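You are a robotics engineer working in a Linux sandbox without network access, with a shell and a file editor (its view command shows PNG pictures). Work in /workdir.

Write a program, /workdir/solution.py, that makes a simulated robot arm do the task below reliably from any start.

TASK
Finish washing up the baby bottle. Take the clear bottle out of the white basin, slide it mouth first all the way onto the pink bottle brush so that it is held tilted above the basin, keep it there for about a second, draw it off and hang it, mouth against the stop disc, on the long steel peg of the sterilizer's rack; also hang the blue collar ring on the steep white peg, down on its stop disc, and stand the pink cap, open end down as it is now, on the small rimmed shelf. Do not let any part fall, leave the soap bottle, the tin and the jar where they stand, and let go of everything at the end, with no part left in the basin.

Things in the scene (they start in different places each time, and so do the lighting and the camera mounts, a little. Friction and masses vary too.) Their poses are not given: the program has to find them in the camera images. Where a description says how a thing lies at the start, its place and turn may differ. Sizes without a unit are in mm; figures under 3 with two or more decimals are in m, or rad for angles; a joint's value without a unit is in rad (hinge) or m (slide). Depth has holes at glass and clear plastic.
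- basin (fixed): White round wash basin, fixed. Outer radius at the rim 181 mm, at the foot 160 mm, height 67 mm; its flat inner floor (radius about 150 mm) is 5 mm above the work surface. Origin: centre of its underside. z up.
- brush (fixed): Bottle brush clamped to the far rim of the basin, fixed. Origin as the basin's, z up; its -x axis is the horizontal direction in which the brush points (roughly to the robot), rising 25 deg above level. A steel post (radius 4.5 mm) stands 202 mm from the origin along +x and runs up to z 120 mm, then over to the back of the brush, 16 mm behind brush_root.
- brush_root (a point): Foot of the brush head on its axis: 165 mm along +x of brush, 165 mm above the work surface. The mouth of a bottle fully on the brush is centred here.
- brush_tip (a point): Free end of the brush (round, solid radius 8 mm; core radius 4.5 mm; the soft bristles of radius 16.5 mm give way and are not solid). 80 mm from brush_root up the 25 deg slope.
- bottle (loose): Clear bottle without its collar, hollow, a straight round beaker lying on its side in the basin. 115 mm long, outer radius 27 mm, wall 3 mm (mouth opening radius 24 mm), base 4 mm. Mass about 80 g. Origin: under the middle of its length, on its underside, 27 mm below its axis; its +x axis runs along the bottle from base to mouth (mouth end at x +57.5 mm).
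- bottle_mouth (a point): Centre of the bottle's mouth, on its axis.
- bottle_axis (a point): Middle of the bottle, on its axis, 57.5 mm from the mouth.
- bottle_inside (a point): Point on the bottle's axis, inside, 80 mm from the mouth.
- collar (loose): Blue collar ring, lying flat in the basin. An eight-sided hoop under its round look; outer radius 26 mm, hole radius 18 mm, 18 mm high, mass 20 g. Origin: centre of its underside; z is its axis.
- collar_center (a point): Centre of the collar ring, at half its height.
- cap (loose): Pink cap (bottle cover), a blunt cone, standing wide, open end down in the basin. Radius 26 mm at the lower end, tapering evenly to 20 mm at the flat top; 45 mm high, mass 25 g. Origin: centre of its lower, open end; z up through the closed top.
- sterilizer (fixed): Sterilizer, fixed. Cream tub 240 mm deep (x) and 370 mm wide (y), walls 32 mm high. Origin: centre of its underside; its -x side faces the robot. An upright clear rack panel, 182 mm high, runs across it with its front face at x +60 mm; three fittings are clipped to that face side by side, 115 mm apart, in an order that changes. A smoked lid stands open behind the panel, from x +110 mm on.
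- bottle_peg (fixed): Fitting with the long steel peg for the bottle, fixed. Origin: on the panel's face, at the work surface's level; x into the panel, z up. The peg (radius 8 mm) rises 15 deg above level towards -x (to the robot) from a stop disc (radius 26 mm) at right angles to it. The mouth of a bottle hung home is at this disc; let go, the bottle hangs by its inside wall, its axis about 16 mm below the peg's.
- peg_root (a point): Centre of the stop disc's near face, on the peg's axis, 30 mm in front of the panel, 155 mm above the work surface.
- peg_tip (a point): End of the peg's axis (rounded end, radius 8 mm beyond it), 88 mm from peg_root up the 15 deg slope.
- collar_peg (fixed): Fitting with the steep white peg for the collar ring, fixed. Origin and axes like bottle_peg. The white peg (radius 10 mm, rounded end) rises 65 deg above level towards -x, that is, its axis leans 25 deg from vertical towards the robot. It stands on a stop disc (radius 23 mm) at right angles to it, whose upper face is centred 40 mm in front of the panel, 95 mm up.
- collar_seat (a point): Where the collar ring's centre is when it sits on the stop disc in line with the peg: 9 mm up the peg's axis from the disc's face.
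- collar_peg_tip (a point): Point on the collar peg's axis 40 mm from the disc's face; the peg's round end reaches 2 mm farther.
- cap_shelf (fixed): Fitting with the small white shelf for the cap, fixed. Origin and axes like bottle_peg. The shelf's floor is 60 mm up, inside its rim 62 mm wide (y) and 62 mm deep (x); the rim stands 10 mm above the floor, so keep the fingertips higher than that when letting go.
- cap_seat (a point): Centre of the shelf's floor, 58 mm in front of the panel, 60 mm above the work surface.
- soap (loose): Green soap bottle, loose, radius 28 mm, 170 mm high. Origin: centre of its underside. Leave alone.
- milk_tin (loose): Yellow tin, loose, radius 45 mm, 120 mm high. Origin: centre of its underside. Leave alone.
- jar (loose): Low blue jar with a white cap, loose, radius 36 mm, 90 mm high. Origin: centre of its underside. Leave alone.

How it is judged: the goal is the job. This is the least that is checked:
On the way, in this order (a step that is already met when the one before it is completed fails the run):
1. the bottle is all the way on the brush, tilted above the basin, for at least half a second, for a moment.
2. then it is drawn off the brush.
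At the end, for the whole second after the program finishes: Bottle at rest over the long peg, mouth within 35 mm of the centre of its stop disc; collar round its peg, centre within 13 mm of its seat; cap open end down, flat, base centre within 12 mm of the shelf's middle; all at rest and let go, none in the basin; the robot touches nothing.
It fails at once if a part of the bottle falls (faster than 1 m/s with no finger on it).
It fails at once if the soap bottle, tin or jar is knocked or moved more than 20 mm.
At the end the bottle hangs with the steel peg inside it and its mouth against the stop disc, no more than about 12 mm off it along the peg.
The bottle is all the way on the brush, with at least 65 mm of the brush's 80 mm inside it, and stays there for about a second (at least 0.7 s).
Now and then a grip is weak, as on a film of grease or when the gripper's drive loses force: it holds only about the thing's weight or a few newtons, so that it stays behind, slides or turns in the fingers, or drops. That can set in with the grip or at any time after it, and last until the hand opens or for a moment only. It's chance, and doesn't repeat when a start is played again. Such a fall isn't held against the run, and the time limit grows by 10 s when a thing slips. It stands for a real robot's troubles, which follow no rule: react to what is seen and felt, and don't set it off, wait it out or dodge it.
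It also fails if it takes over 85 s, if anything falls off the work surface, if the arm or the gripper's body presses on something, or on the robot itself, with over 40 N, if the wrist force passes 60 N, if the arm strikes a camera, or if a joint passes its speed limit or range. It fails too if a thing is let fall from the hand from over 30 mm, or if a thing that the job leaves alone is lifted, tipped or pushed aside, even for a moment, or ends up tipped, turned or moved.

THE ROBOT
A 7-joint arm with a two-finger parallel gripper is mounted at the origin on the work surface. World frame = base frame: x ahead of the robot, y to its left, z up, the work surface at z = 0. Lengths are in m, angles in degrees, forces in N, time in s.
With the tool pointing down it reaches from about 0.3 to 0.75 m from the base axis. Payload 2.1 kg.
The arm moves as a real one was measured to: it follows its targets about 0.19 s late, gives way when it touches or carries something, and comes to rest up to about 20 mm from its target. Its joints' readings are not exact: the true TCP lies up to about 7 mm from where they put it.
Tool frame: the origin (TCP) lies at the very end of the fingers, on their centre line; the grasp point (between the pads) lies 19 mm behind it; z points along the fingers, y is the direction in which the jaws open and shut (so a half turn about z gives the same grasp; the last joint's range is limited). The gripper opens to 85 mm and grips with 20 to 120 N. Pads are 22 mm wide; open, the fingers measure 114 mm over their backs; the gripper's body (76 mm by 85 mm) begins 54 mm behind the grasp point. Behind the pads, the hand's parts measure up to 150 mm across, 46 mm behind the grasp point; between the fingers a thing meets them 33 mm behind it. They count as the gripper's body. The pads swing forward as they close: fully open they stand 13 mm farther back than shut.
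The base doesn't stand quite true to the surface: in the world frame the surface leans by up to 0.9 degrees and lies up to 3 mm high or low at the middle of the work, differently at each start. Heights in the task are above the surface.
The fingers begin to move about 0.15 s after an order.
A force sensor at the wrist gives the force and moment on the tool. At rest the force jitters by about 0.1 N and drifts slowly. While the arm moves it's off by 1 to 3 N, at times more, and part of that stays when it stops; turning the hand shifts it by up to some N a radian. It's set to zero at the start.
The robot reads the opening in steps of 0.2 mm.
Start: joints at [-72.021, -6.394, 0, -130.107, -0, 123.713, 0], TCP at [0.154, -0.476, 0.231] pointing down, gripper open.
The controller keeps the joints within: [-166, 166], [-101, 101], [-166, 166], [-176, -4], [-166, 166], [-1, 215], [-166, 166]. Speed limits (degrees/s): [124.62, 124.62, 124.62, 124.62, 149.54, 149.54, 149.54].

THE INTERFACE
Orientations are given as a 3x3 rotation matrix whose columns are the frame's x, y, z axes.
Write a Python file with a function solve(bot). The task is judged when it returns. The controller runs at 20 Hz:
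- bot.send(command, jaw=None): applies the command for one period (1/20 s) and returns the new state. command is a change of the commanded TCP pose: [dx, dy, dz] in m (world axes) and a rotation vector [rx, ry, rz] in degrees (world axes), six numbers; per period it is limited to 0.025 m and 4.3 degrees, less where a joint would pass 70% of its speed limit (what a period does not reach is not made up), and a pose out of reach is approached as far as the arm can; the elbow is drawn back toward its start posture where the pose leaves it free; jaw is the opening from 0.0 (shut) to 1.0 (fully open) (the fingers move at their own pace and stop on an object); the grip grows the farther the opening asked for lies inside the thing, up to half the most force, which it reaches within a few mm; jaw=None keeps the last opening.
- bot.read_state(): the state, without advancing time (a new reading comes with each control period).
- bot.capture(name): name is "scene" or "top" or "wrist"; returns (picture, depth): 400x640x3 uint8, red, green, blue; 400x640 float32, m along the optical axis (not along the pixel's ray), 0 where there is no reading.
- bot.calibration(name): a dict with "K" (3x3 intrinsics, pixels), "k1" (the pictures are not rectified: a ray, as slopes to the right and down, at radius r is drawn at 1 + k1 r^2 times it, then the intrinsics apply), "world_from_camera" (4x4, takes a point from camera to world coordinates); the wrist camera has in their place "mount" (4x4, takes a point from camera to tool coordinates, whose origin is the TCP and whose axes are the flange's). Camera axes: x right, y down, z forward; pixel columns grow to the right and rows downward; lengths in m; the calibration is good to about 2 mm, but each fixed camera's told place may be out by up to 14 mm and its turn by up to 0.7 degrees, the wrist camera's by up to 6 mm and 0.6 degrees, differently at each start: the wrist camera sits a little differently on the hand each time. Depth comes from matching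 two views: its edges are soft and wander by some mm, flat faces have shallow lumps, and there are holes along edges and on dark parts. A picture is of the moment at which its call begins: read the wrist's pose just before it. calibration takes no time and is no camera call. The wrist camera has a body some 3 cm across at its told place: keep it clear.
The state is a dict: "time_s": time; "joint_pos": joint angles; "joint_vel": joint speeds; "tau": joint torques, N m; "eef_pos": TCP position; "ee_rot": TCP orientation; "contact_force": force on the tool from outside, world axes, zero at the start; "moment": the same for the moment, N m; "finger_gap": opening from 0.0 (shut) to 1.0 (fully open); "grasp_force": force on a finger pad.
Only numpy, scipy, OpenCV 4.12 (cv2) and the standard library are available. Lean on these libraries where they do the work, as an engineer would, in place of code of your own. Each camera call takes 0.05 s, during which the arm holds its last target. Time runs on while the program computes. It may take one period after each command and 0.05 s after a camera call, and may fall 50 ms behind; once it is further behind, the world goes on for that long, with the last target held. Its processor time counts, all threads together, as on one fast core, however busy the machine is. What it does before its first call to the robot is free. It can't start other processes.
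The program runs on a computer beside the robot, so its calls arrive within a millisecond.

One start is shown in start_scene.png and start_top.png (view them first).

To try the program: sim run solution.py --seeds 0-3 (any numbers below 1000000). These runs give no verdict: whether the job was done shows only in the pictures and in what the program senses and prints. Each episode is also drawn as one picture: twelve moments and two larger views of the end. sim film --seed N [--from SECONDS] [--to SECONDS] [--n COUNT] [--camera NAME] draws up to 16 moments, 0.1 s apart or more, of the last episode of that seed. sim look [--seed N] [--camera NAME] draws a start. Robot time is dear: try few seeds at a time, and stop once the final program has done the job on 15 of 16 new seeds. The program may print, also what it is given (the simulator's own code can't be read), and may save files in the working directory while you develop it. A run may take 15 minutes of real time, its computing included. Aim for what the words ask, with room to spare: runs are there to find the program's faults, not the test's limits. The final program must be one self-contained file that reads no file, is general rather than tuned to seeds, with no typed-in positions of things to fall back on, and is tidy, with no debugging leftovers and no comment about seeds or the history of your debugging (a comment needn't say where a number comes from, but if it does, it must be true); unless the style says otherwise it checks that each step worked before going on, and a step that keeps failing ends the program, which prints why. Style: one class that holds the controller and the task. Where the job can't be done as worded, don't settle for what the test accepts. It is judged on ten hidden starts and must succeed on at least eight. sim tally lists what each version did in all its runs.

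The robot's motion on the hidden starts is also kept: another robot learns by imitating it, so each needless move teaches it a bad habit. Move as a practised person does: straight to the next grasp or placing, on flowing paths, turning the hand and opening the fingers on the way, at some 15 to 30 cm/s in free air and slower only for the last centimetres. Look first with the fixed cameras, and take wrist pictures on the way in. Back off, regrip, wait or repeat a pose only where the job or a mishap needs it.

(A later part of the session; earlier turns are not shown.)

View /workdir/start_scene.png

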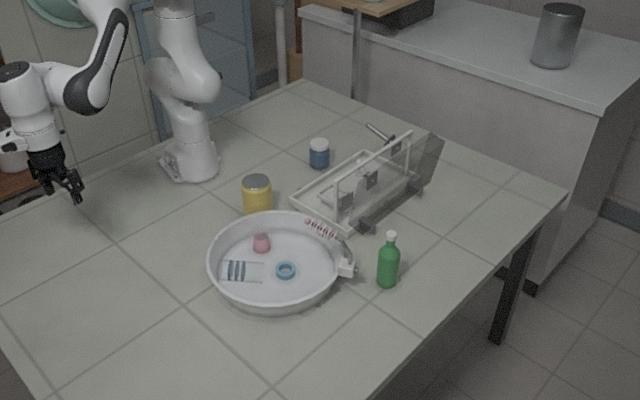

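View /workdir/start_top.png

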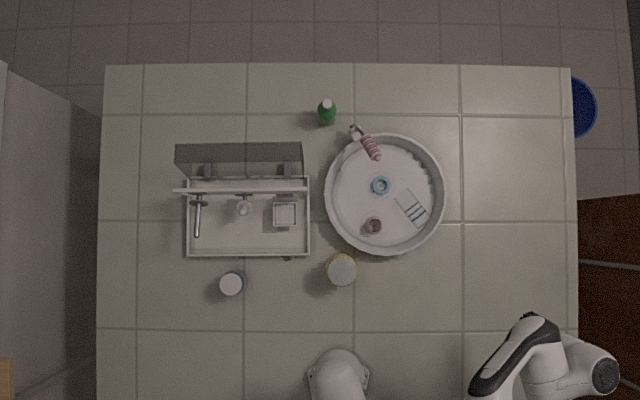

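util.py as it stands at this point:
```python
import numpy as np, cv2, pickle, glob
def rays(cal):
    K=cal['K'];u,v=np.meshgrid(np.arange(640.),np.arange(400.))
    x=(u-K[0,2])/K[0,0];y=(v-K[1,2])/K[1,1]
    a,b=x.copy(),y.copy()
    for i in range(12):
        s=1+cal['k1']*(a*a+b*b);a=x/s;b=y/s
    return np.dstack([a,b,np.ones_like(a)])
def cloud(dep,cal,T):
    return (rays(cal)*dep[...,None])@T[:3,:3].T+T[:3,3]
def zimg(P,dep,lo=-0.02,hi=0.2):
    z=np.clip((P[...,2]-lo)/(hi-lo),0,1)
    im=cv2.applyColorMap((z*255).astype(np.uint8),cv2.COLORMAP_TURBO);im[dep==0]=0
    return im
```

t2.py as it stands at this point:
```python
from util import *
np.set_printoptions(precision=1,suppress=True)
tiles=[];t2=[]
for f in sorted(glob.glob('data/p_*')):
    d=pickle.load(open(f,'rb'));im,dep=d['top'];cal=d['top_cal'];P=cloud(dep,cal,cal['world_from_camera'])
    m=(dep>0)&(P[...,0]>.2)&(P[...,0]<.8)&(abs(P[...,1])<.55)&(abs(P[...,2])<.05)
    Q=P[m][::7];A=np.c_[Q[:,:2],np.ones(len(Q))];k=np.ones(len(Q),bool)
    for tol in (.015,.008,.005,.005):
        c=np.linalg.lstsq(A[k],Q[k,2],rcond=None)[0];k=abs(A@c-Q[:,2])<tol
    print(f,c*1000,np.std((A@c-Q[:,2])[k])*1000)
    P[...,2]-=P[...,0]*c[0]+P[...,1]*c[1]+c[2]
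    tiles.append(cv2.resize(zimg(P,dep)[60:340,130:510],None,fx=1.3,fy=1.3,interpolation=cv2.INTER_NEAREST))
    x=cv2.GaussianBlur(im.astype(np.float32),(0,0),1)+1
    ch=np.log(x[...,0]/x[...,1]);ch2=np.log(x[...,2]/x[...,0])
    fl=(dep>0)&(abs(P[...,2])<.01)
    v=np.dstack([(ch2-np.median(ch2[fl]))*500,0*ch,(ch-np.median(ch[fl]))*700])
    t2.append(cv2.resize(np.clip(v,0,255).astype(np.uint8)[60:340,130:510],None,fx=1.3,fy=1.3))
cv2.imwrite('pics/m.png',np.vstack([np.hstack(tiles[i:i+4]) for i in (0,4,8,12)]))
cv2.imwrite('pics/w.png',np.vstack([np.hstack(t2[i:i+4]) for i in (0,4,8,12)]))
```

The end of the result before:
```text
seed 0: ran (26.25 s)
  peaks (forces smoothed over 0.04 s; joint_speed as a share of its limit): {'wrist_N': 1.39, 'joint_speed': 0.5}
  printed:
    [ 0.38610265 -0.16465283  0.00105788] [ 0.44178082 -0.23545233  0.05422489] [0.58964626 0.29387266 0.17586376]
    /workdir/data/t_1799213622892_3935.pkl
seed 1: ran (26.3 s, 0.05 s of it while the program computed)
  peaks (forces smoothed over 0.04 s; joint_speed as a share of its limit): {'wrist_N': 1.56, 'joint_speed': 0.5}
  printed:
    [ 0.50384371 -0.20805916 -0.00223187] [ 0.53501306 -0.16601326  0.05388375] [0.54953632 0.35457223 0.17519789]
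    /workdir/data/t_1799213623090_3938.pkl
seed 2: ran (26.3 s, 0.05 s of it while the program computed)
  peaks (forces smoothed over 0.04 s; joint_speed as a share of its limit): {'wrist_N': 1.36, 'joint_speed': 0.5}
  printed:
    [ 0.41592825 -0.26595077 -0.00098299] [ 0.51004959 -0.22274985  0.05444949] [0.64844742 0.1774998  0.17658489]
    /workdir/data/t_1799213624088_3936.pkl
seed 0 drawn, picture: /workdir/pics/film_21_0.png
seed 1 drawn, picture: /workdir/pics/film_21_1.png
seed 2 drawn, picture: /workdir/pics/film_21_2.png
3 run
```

```bash
cd /workdir; cat >> util.py <<'E'
def plot(rows,t,fn,W=1800,H=220):
    out=[]
    for name,Y in rows:
        im=np.full((H,W,3),255,np.uint8);Y=np.asarray(Y).reshape(len(t),-1);lo,hi=Y.min(),Y.max()+1e-9
        X=(t-t[0])/(t[-1]-t[0])*(W-1);f=lambda y:(H-10)-(y-lo)/(hi-lo)*(H-20)
        for s in range(int(np.ceil(t[0])),int(t[-1])+1):
            x=int((s-t[0])/(t[-1]-t[0])*(W-1));cv2.line(im,(x,0),(x,H),(225,225,225));cv2.putText(im,str(s),(x,H-3),0,.4,(0,0,0))
        cv2.line(im,(0,int(f(0))),(W,int(f(0))),(150,150,150))
        for k in range(Y.shape[1]):
            cv2.polylines(im,[np.c_[X,f(Y[:,k])].astype(np.int32)],False,[(0,0,255),(0,160,0),(255,0,0),(0,0,0),(200,0,200),(0,180,180),(180,180,0)][k],1,cv2.LINE_AA)
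        cv2.putText(im,'%s [%.1f, %.1f]'%(name,lo,hi),(5,15),0,.55,(0,0,0));im[-1]=0;out.append(im)
    cv2.imwrite(fn,np.vstack(out))
E
python3 -c "
from util import *
from scipy.spatial.transform import Rotation as Rot
d=pickle.load(open('data/q_00.pkl','rb'));L=d['log']
t=np.array([l[2]['time_s'] for l in L]);c=np.array([l[0] for l in L]);p=np.array([l[2]['eef_pos'] for l in L])
cl=np.array([np.interp(t-.17,t,c[:,k]) for k in range(3)]).T
er=np.array([Rot.from_matrix(L[max(i-3,0)][1]@L[i][2]['ee_rot'].T).as_rotvec(degrees=True) for i in range(len(L))])
plot([('c',c*1000),('p-c lag',(p-cl)*1000),('rot',er),('F',[l[2]['contact_force'] for l in L]),('gap',[l[2]['finger_gap']*85 for l in L]),('qd',[l[2]['joint_vel'] for l in L])],t,'pics/m.png')
ims=[]
for s,(im,dep) in d['pics']:
  T=np.eye(4);T[:3,:3]=s['ee_rot'];T[:3,3]=s['eef_pos'];P=cloud(dep,d['wrist_cal'],T@d['wrist_cal']['mount'])
  ims.append(np.vstack([im[...,::-1],zimg(P,dep)]))
print(len(ims))
cv2.imwrite('pics/w.png',np.vstack([np.hstack([ims[i] for i in r]) for r in ((0,1,3),(7,9,10))]))
"
```

View /workdir/pics/m.png

View /workdir/pics/w.png

```text
11
```

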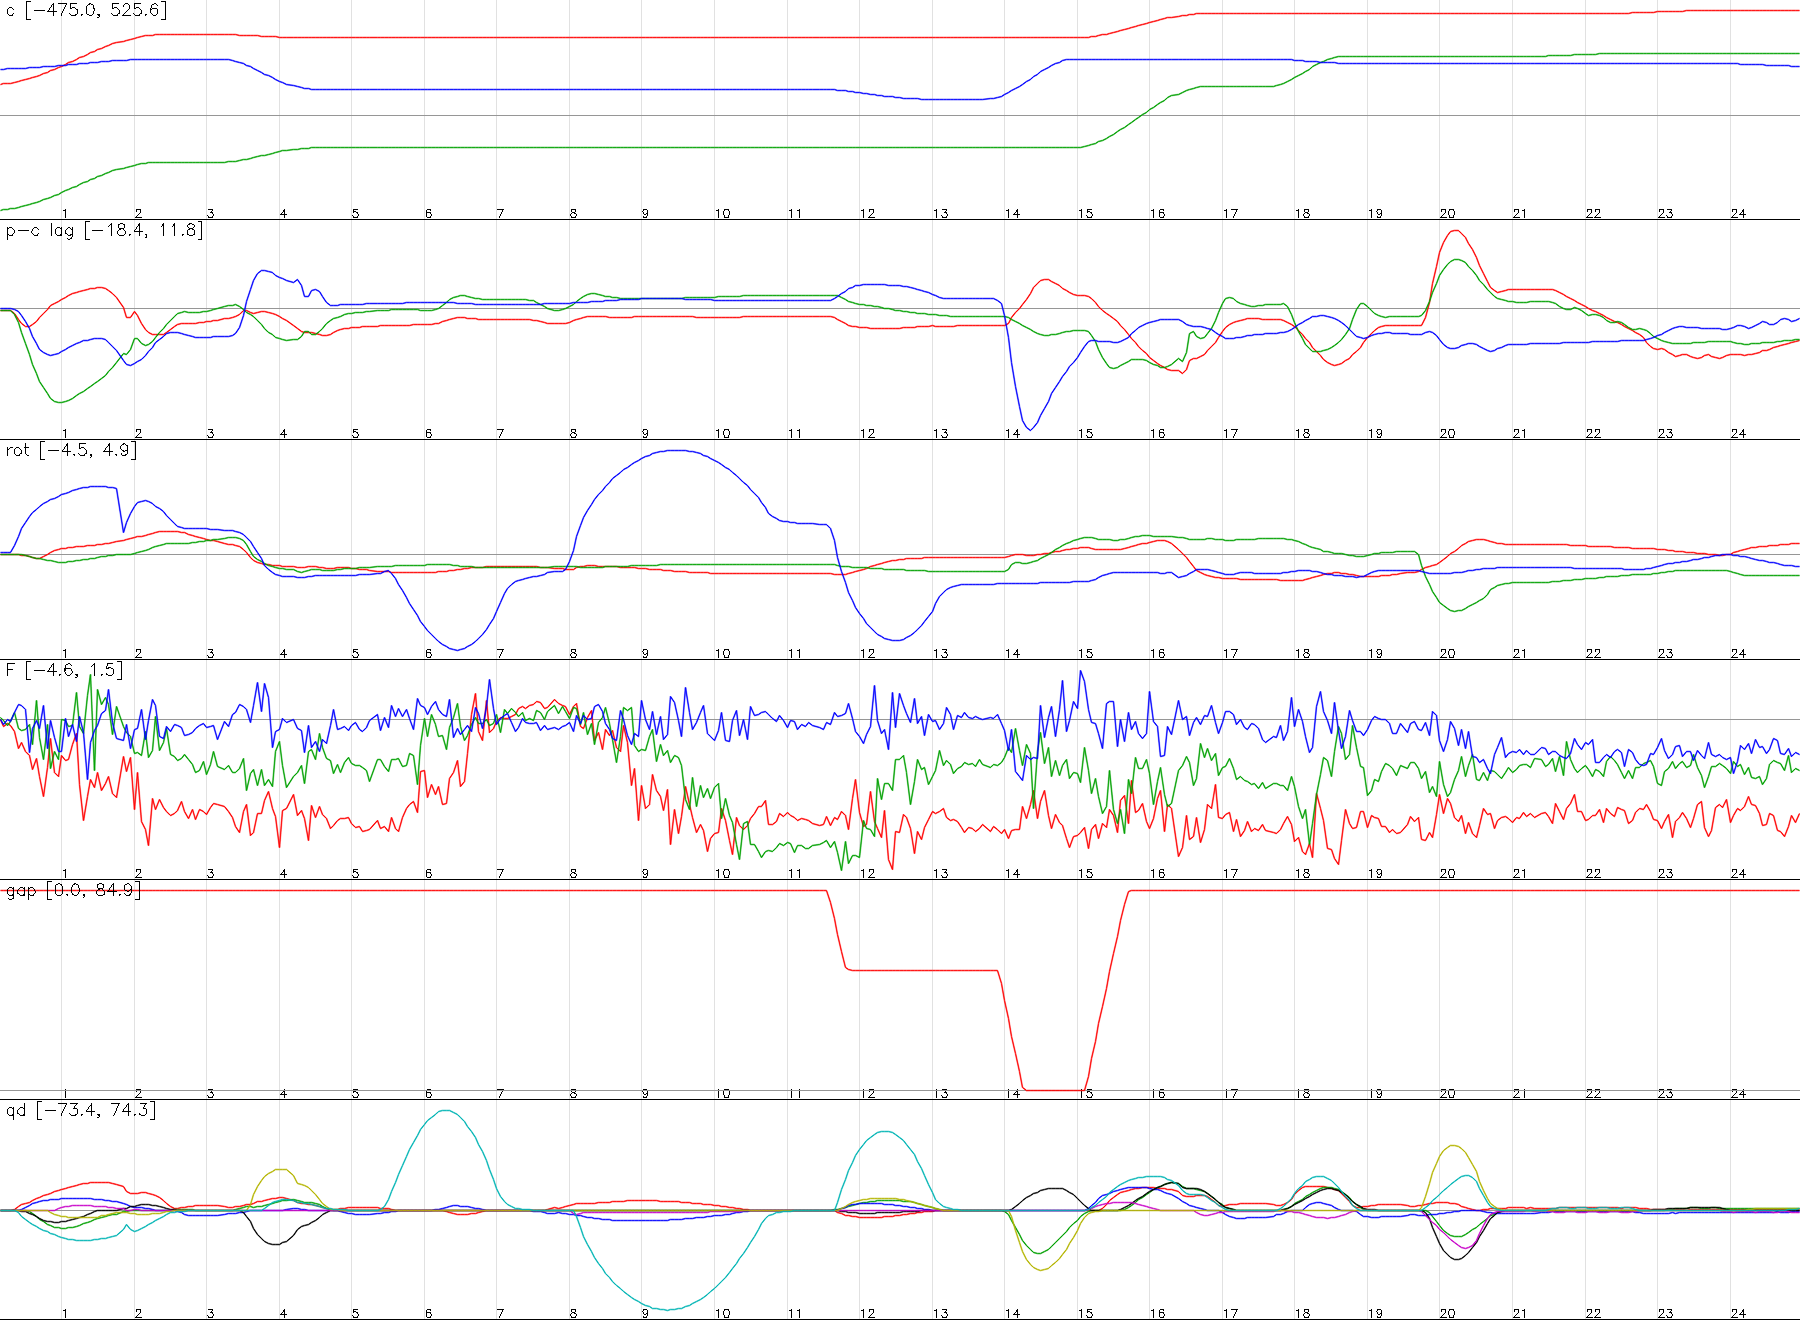

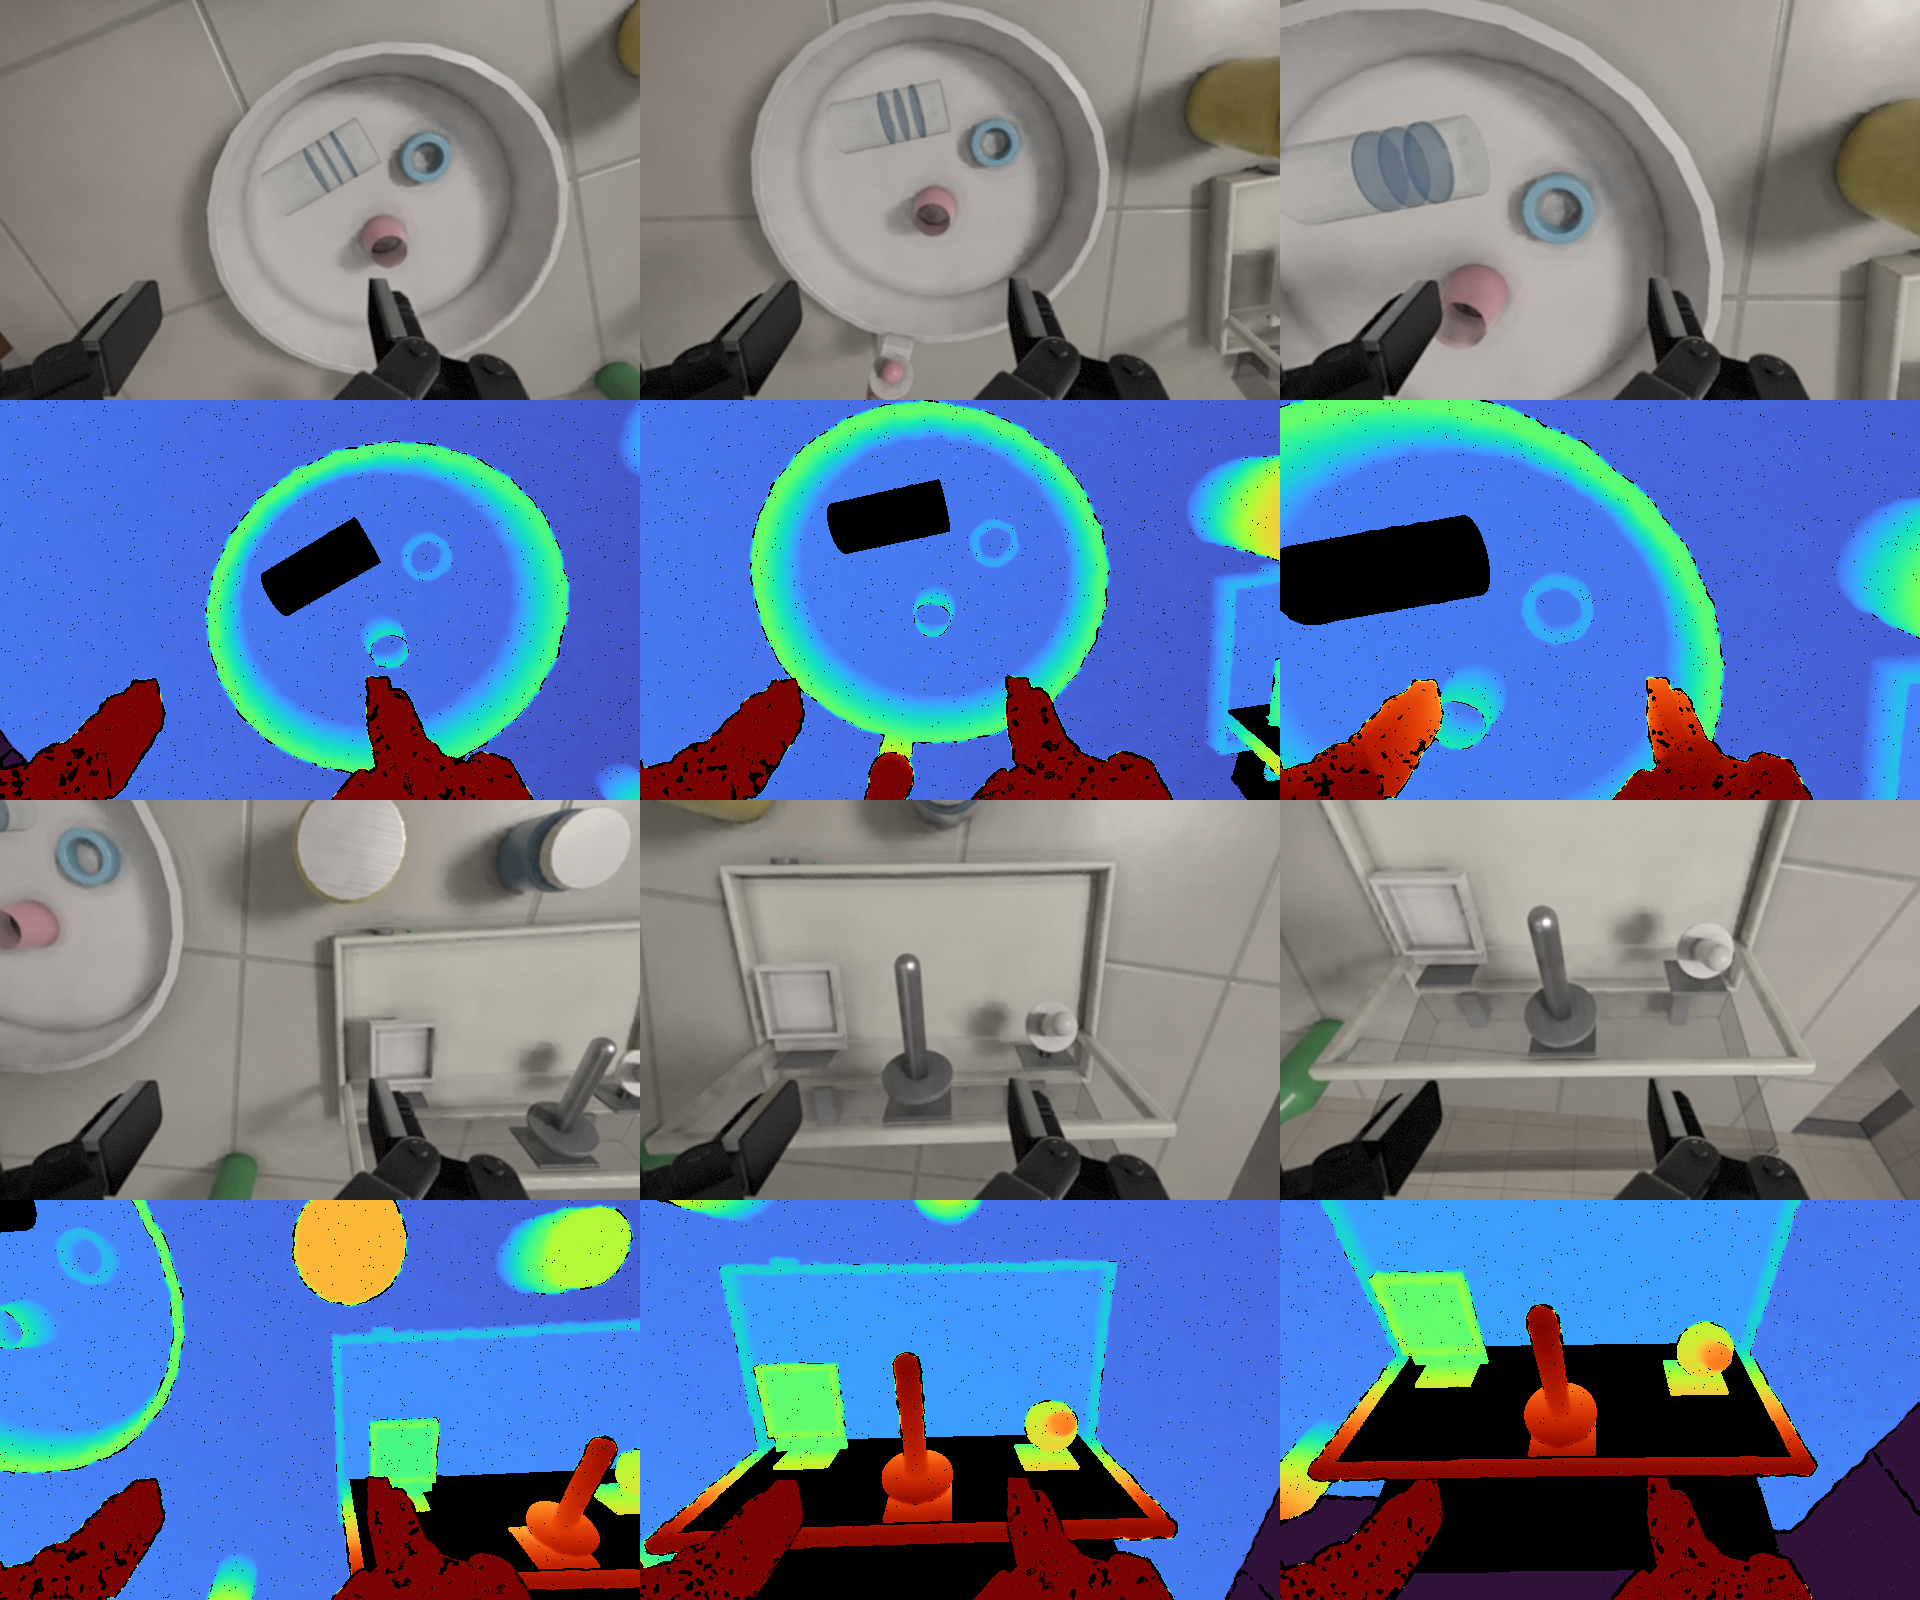

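```bash
cd /workdir; cat > t3.py <<'E'
from util import *
from scipy.spatial.transform import Rotation as Rot
np.set_printoptions(precision=3,suppress=True,linewidth=150)
DH=[(0,.333,0),(0,0,-90),(0,.316,90),(.0825,0,90),(-.0825,.384,-90),(0,0,90),(.088,0,90)]
def fk(q,tl=0):
    T=np.eye(4);Z=[];O=[]
    for (a,d,al),t in zip(DH,np.radians(q)):
        ca,sa=np.cos(np.radians(al)),np.sin(np.radians(al));c,s=np.cos(t),np.sin(t)
        T=T@np.array([[c,-s,0,a],[s*ca,c*ca,-sa,-d*sa],[s*sa,c*sa,ca,d*ca],[0,0,0,1]]);Z.append(T[:3,2]);O.append(T[:3,3])
    p=T[:3,3]+T[:3,2]*tl;Z=np.array(Z)
    return T,np.vstack([np.cross(Z,p-np.array(O)).T,Z.T])
if __name__=='__main__':
  for f in sorted(glob.glob('data/q_*')):
    d=pickle.load(open(f,'rb'));L=d['log']
    s=L[100][2];T,_=fk(s['joint_pos']);tl=(T[:3,:3].T@(s['eef_pos']-T[:3,3]));print(tl,np.abs(T[:3,:3]-s['ee_rot']).max())
    A=[];b=[]
    for p,R,s in L:
        T,J=fk(s['joint_pos'],tl[2]);v=np.radians(s['joint_vel'])
        e=np.r_[p-s['eef_pos'],Rot.from_matrix(R@s['ee_rot'].T).as_rotvec()];W=np.array([1,1,1,.25,.25,.25])
        A.append(np.c_[J*v,J*np.tanh(v/.01),J]*W[:,None]);b.append(e*W)
    A=np.vstack(A);b=np.concatenate(b);x=np.linalg.lstsq(A,b,rcond=None)[0]
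    print('lag',x[:7],'fric',np.degrees(x[7:14]),'bias',np.degrees(x[14:]),'res',(A@x-b).reshape(-1,6).std(0)*1000)
E
python3 t3.py
cat > t4.py <<'E'
from util import *
from scipy.optimize import least_squares
from scipy import ndimage
np.set_printoptions(precision=1,suppress=True,linewidth=150)
def proj(cal,T,p):
    c=(np.atleast_2d(p)-T[:3,3])@T[:3,:3];s=c[:,:2]/c[:,2:]
    s=s*(1+cal['k1']*(s**2).sum(1,keepdims=True));K=cal['K']
    return s*K[0,0]+K[:2,2]
def peak(a):
    i=np.clip(a.argmax(),1,len(a)-2);return i+.5*(a[i-1]-a[i+1])/(a[i-1]-2*a[i]+a[i+1])
def calib(im,dep,cal):
    M=cal['mount'];g=cv2.GaussianBlur(cv2.cvtColor(im,cv2.COLOR_RGB2GRAY).astype(np.float32),(0,0),.8)
    gu=cv2.Sobel(g,-1,1,0);gv=cv2.Sobel(g,-1,0,1)
    near=(dep>0)&(dep<.2);obs=[]
    for side in (1,-1):
        u,v=proj(cal,M,[-.011,side*.0425,-.013])[0].astype(int)
        box=near[v-30:v+60,u-45:u+45];top=v-30+np.argmax(box.sum(1)>6)
        us=np.nonzero(near[top+14:top+24,u-45:u+45].any(0))[0]+u-45;e=us.max() if side>0 else us.min()
        eu=e-9+peak(-side*-gu[top+14:top+24,e-9:e+10].mean(0))
        c=int(round(eu))-(6 if side>0 else -5)
        tv=top-9+peak(-gv[top-9:top+10,c-2:c+3].mean(1))
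        obs.append((eu,top+18.5,tv))
    def res(t):
        T=M.copy();T[:3,3]+=t;r=[]
        for side,(eu,ev,tv) in zip((1,-1),obs):
            a,b=proj(cal,T,[[-.011,side*.0425,-.013],[.011,side*.0425,-.013]])
            r+=[np.interp(ev,[a[1],b[1]],[a[0],b[0]])-eu,a[1]-tv]
        return np.array(r)
    o=least_squares(res,np.zeros(3));return o.x,o.fun
if __name__=='__main__':
  X=[]
  for f in sorted(glob.glob('data/p_*')):
    d=pickle.load(open(f,'rb'));im,dep=d['wrist'];cal=d['wrist_cal'];t,r=calib(im,dep,cal)
    M=cal['mount'].copy();M[:3,3]+=t;P=cloud(dep,cal,M)
    m=(dep>0)&(P[...,2]>-.045)&(P[...,2]<-.02)&(P[...,1]>.03)&(P[...,1]<.055)&(abs(P[...,0])<.005)
    m2=(dep>0)&(P[...,2]>-.045)&(P[...,2]<-.02)&(P[...,1]<-.046)&(P[...,1]>-.05)&(abs(P[...,0])<.02)
    tab=(dep>0)&(abs(P[...,2]-.23)<.02)
    X.append(np.r_[t,np.median(P[m][:,1]),np.median(P[m2][:,0]),np.median(P[tab][:,2])]*1000);print(X[-1],r)
  print(np.mean(X,0),np.std(X,0))
E
python3 t4.py
```

```text
[ 0.   -0.    0.28] 1.5508427875232655e-15
lag [0.162 0.189 0.198 0.194 0.174 0.18  0.193] fric [0.288 0.391 0.195 0.389 0.791 1.184 1.195] bias [ 0.936 -0.257 -0.795  0.032 -0.362 -0.056  0.555] res [3.572 3.688 3.989 1.903 2.647 3.283]
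[ 0.   -0.    0.28] 1.6497220256539435e-15
lag [0.148 0.182 0.173 0.204 0.18  0.188 0.191] fric [0.469 0.471 0.347 0.483 0.624 1.204 1.329] bias [-0.507 -0.332  0.586 -0.001 -0.199  0.017  0.249] res [3.976 4.479 4.085 1.826 2.194 3.353]
[ 0.   -0.    0.28] 1.4918621893400541e-15
lag [0.148 0.174 0.205 0.193 0.173 0.175 0.189] fric [0.301 0.44  0.219 0.437 0.693 1.187 1.354] bias [ 1.815 -0.337 -1.666 -0.046 -0.513  0.08   0.456] res [3.837 3.634 4.014 1.618 2.499 3.368]
[ -4.3   0.8   4.8  42.7 -12.3 228.9] [-0.  -0.8 -0.   0.8]
[ -3.6  -5.1   3.7  43.  -12.5 224.1] [-0.  -0.7 -0.   0.7]
[ -5.7  -0.1   1.8  43.  -12.5 233.3] [ 0.   0.4  0.  -0.4]
[ -0.7  -0.9   5.3  42.9 -12.4 237.5] [-0.  -0.3 -0.   0.3]
[ -0.5  -1.2  -2.3  42.5 -13.  219.3] [-0.  -0.8 -0.   0.8]
[  2.8   0.4  -0.4  43.3 -12.2 235.8] [ 0.   0.3  0.  -0.3]
[ -1.4   0.6   6.8  42.6 -12.7 222.1] [-0.  -0.7 -0.   0.7]
[ -1.5  -2.6   4.   42.9 -12.9 233.3] [-0.  -0.6 -0.   0.6]
[ -2.6  -3.1   3.6  43.2 -12.4 224.4] [ 0.   0.6  0.  -0.6]
[ -1.3   1.3   3.6  42.9 -12.5 221.5] [-0.  -0.1 -0.   0.1]
[ -4.8  -4.8   0.2  42.8 -12.4 226.7] [-0.  -0.7 -0.   0.7]
[ -6.2   0.6   0.3  42.9 -12.8 227.8] [ 0.   0.3  0.  -0.3]
[  1.   -1.5   6.2  42.9 -12.4 224.4] [ 0.   0.3  0.  -0.3]
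[ -1.4   1.9   4.7  42.9 -12.6 225.8] [ 0.   0.1  0.  -0.1]
[ -3.8   0.2   3.6  42.8 -12.5 226.2] [-0.  -0.3 -0.   0.3]
[ -0.2  -6.5   6.   42.6 -13.1 234.9] [-0.  -0.1 -0.   0.1]
[ -2.1  -1.2   3.3  42.9 -12.6 227.9] [2.4 2.4 2.5 0.2 0.2 5.4]
```

```bash
cd /workdir; cat > t5.py <<'E'
from util import *
from t4 import calib
np.set_printoptions(precision=1,suppress=True,linewidth=150)
d=pickle.load(open('data/q_00.pkl','rb'));cal=d['wrist_cal'];M=cal['mount'].copy();M[:3,3]+=calib(*d['wrist'],cal)[0]
def cl(i):
    s,(im,dep)=d['pics'][i];T=np.eye(4);T[:3,:3]=s['ee_rot'];T[:3,3]=s['eef_pos'];P=cloud(dep,cal,T@M);return P[dep>.2],P,dep
Ps=[cl(i)[0] for i in (9,10,8)]
P=Ps[0];b=P[(P[:,2]>.17)&(P[:,0]>.56)&(P[:,0]<.68)];
best=max(((np.histogram(b[:,0]*np.cos(a)+b[:,1]*np.sin(a),np.arange(.4,.8,.004))[0].max(),a) for a in np.radians(np.arange(-10,25,.25))));a=best[1];print(np.degrees(a))
R=np.array([[np.cos(a),-np.sin(a),0],[np.sin(a),np.cos(a),0],[0,0,1]])
q=b@R;pg=P[(P[:,2]>.17)&(P[:,0]<.55)]@R
tab=P[(P[:,2]<.012)&(P[:,0]<.39)]
o=np.array([np.median(q[:,0]),np.median(pg[:,1]),np.median(tab[:,2])]);print(o)
S=4000
def draw(sel,ax,rng):
    im=np.full((int((rng[3]-rng[2])*S),int((rng[1]-rng[0])*S),3),255,np.uint8)
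    for x in np.arange(-300,300,10):
        c=(200,200,200) if x%50 else (90,90,90)
        u=int((x/1000-rng[0])*S);v=int((rng[3]-x/1000)*S);cv2.line(im,(u,0),(u,9999),c);cv2.line(im,(0,v),(9999,v),c)
        if x%50==0:cv2.putText(im,str(x),(u,12),0,.45,(0,0,0));cv2.putText(im,str(x),(0,v),0,.45,(0,0,0))
    for P,c in zip(Ps,((0,0,255),(255,0,0),(0,150,0))):
        Q=P@R-o;Q=Q[sel(Q)];u=((Q[:,ax[0]]-rng[0])*S).astype(int);v=((rng[3]-Q[:,ax[1]])*S).astype(int);k=(u>=0)&(v>=0)&(u<im.shape[1])&(v<im.shape[0]);im[v[k],u[k]]=c
    return im
A=np.hstack([draw(lambda Q:abs(Q[:,1]-y)<w,(0,2),(-.14,.02,-.01,.2)) for y,w in ((-.115,.02),(0,.004),(.115,.004))])
B=draw(lambda Q:Q[:,2]>.025,(1,0),(-.24,.24,-.2,.02))
cv2.imwrite('pics/m.png',np.vstack([A,B[:,:A.shape[1]]]))
# basin profile
P=cl(1)[0];k=(P[:,2]>.03)&(P[:,2]<.09)&(np.hypot(P[:,0]-.45,P[:,1]+.235)<.2)&(np.hypot(P[:,0]-.45,P[:,1]+.235)>.14);b=P[k&(P[:,2]>np.percentile(P[k,2],75))]
c=np.linalg.lstsq(np.c_[2*b[:,:2],np.ones(len(b))],(b[:,:2]**2).sum(1),rcond=None)[0][:2];print(c)
r=np.hypot(*(P[:,:2]-c).T)
for x in np.r_[.05,.1,np.arange(.14,.2,.004)]:
    k=abs(r-x)<.001;print(round(x,3),np.percentile(P[k,2],[10,50,90])*1000 if k.any() else '')
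t=[]
for i in (1,2,3,6):
    im=d['pics'][i][1][0];x=cv2.GaussianBlur(im.astype(np.float32),(0,0),1)+1;ch=np.log(x[...,0]/x[...,1])
    v,u=np.unravel_index(cv2.blur(ch*(x[...,0]>60),(21,21)).argmax(),ch.shape);v=min(v,330);sl=np.s_[v-60:v+70,u-60:u+60]
    t.append(cv2.resize(np.vstack([im[sl][...,::-1],cv2.applyColorMap(np.clip(ch[sl]*600,0,255).astype(np.uint8),cv2.COLORMAP_TURBO)]),None,fx=3,fy=3))
cv2.imwrite('pics/w.png',np.hstack(t))
E
python3 t5.py
```

View /workdir/pics/m.png

View /workdir/pics/w.png

```text
9.25
[0.6 0.2 0. ]
[ 0.4 -0.2]
0.05 [ 6.5  8.1 33.4]
0.1 [  6.1   8.4 200.7]
0.14 [ 5.6  7.8 10. ]
0.144 [ 5.5  7.7 10. ]
0.148 [ 5.4  7.8 10. ]
0.152 [ 5.6  7.8 10.1]
0.156 [ 8.2 11.6 16.4]
0.16 [19.8 24.6 29.7]
0.164 [34.5 39.5 44.7]
0.168 [49.7 55.  60.3]
0.172 [63.6 67.4 70.9]
0.176 [66.1 69.2 72.1]
0.18 [59.2 65.  68.9]
0.184 [40.7 54.9 64.4]
0.188 [17.2 37.7 58.4]
0.192 [ 2.7  5.8 40.3]
0.196 [ 1.   2.6 16.3]
```

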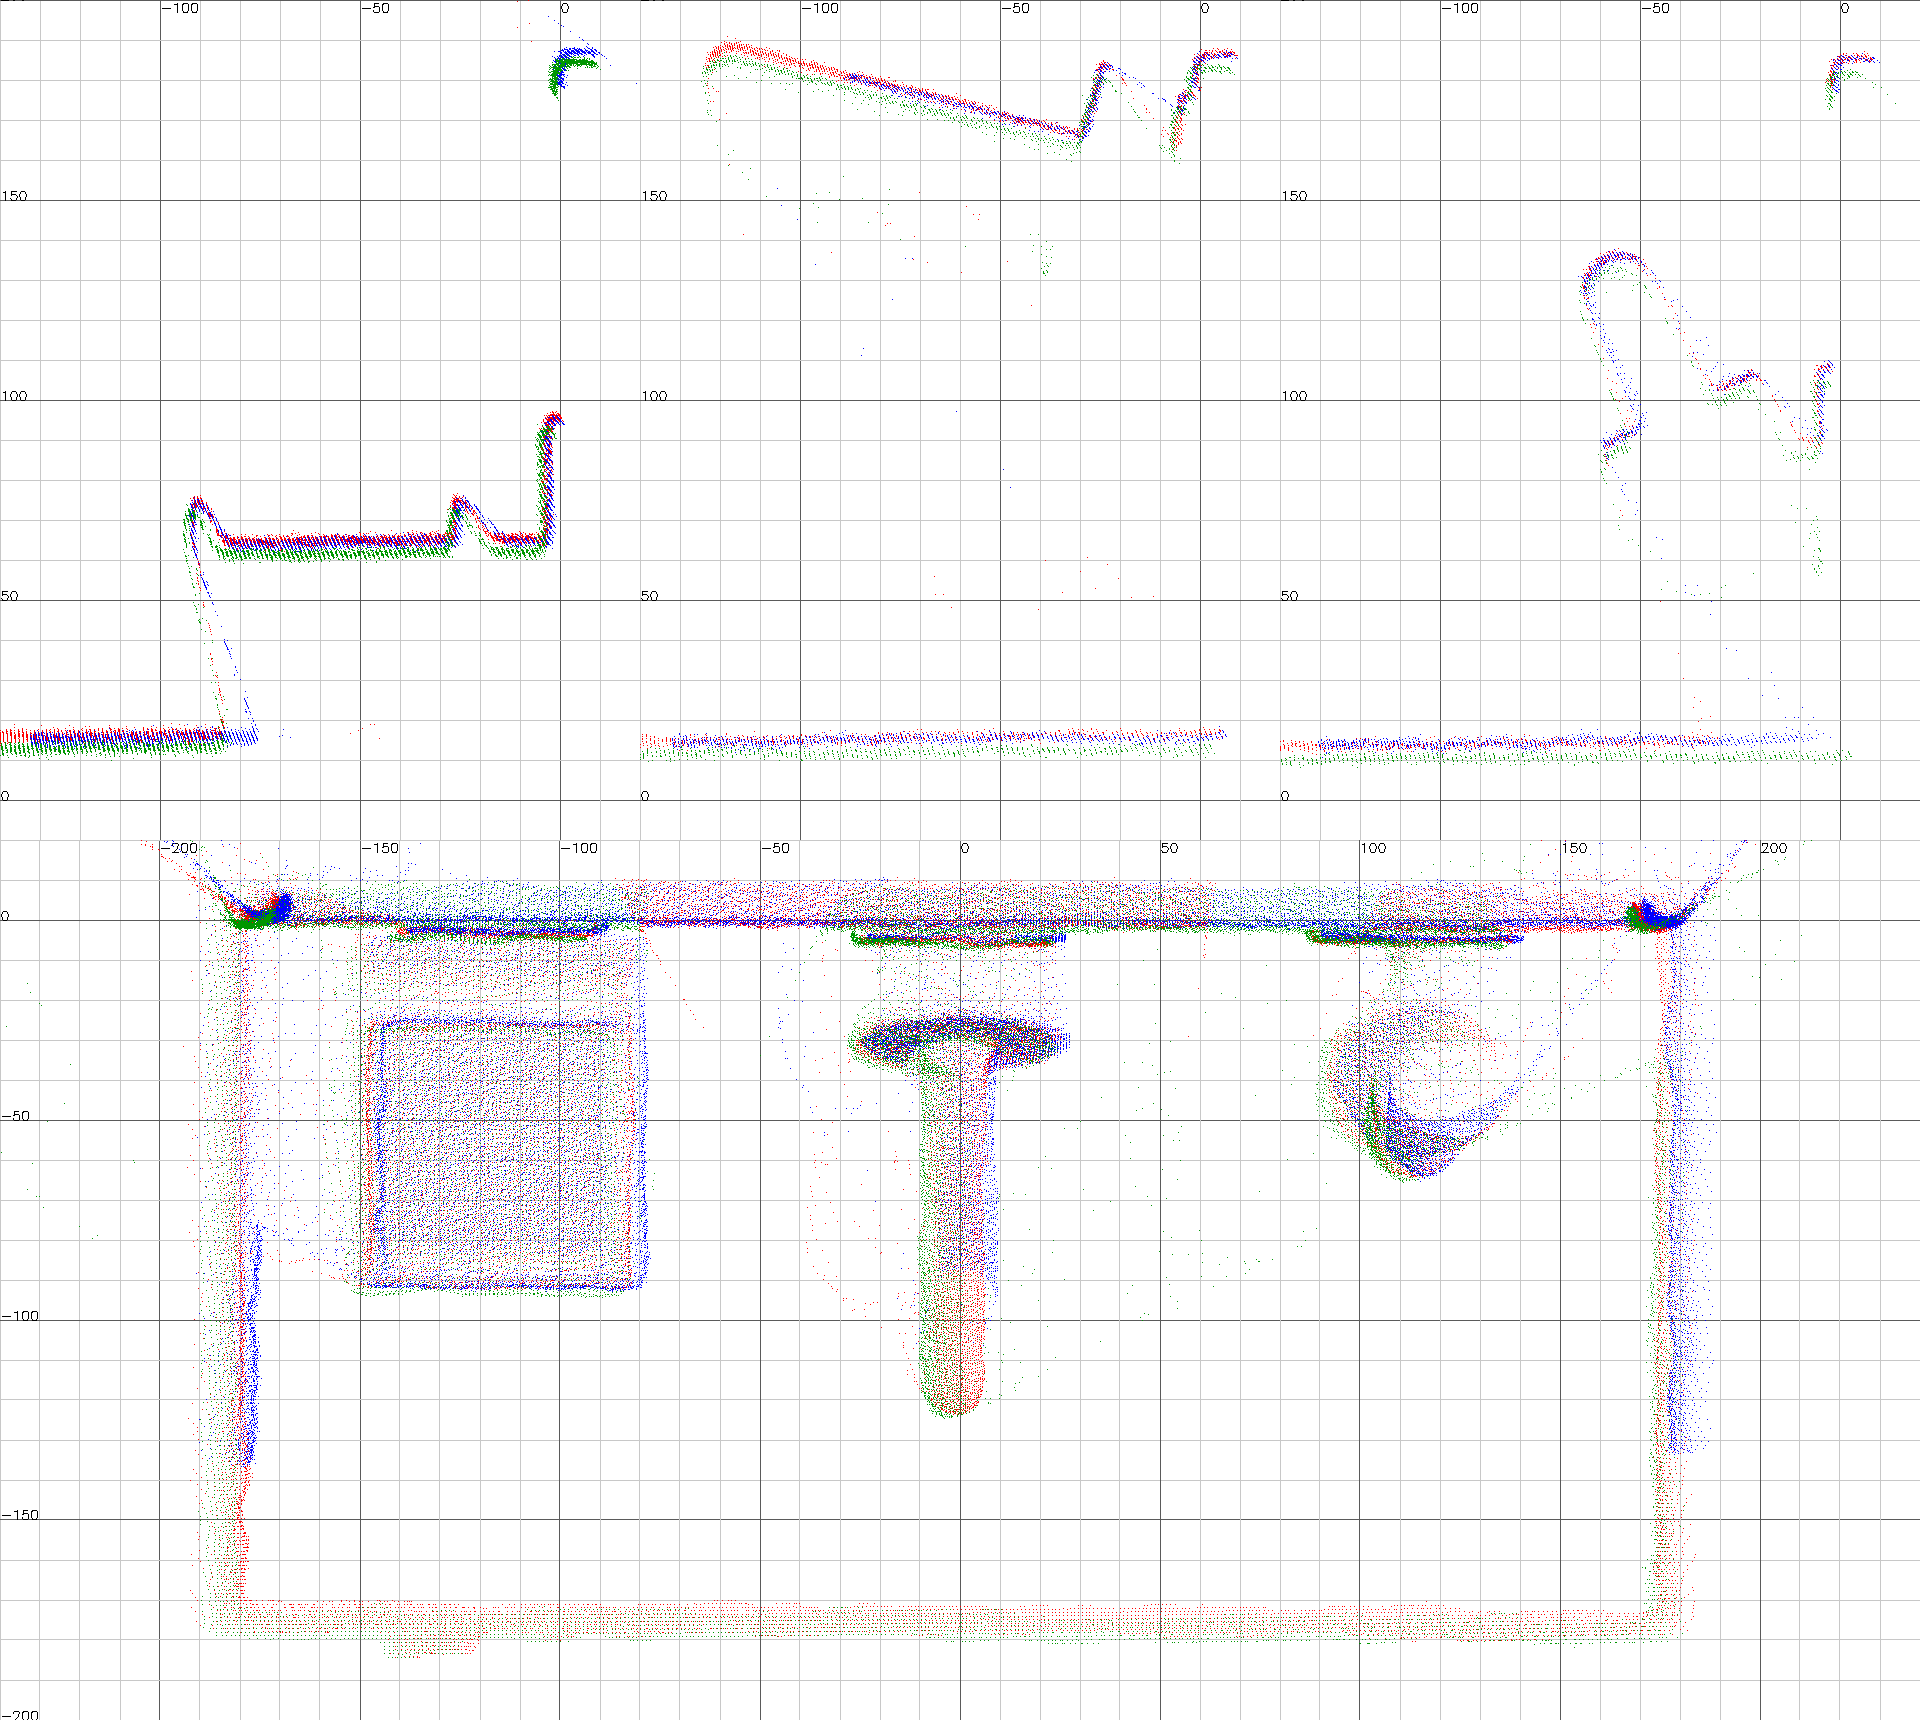

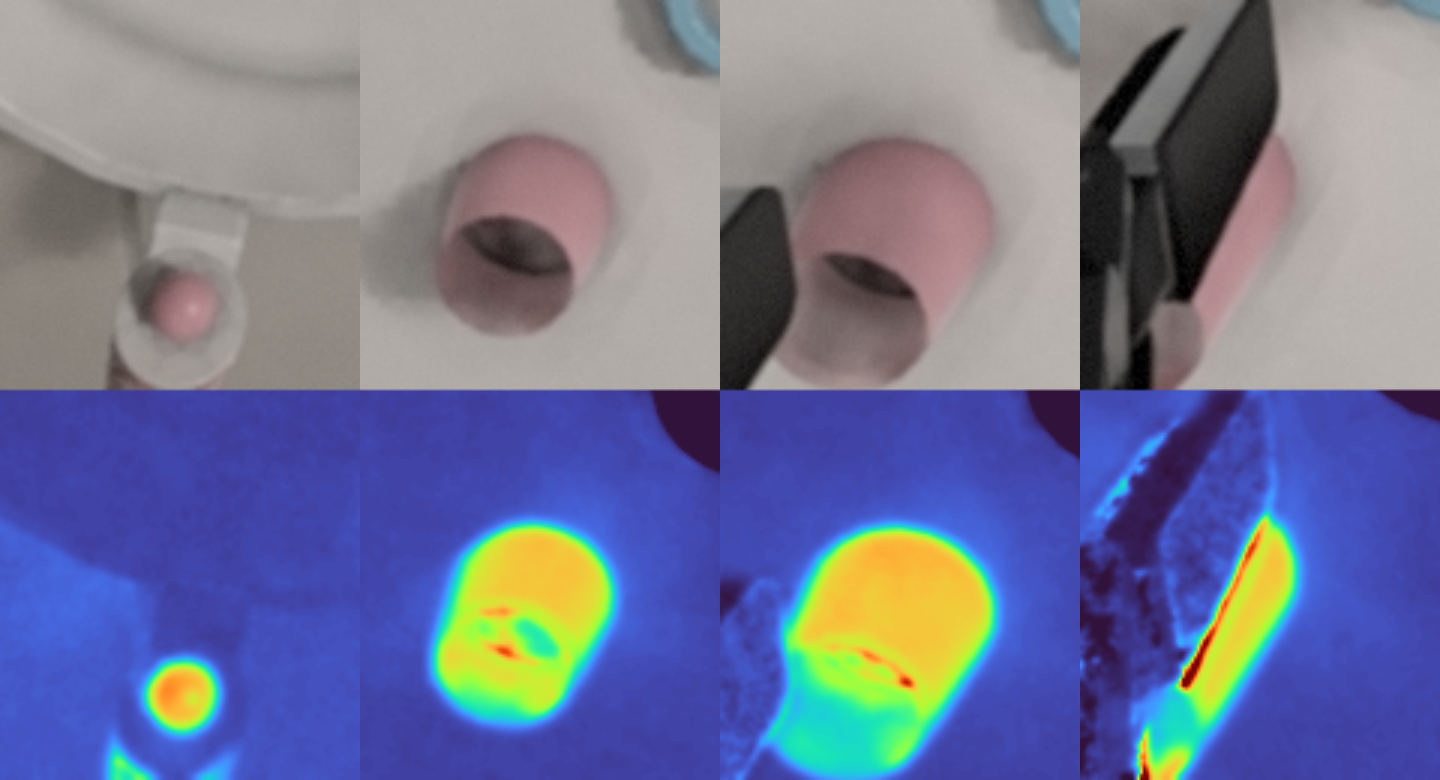

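```bash
cd /workdir; cat > t6.py <<'E'
from util import *
from t3 import fk
from scipy.spatial.transform import Rotation as Rot
from scipy.optimize import least_squares
np.set_printoptions(precision=3,suppress=True,linewidth=170)
d=pickle.load(open('data/q_00.pkl','rb'));L=d['log']
t=np.array([l[2]['time_s'] for l in L]);q=np.array([l[2]['joint_pos'] for l in L])
qd=[]
for p,R,s in L:
    x=s['joint_pos'].copy()
    for k in range(3):
        T,J=fk(x,.28);e=np.r_[p-T[:3,3]-T[:3,2]*.28,Rot.from_matrix(R@T[:3,:3].T).as_rotvec()];x=x+np.degrees(np.linalg.pinv(J)@e)
    qd.append(x)
qd=np.array(qd)
def sim(par,j):
    w,lag,dl,f=par;h=.004;tt=np.arange(0,t[-1],h)
    u=np.interp(tt-dl,np.c_[t-.05,t-.001].ravel(),np.c_[np.r_[qd[0,j],qd[:-1,j]],qd[:,j]].ravel()).tolist();x=q[0,j];v=0;o=[]
    for ui in u:
        v=(v+h*w*w*(ui-x))/(1+h*w*w*lag);fr=h*w*w*f/(1+h*w*w*lag);v=0 if abs(v)<fr else v-np.sign(v)*fr;x+=h*v;o.append(x)
    return np.interp(t,tt,o)-q[:,j]
for j in (1,3,5,6):
    o=least_squares(sim,[12,.15,.03,.4],args=(j,),diff_step=1e-2);print(j,o.x,o.fun.std())
E
python3 t6.py
```

```text
1 [87.797  0.112  0.17   0.381] 0.5052924092903416
3 [24.397  0.171  0.08   0.813] 0.5210838235067577
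5 [8.037 0.181 0.001 1.534] 0.2069421532506262
6 [ 7.402  0.198 -0.011  1.694] 0.2622028161442104
```

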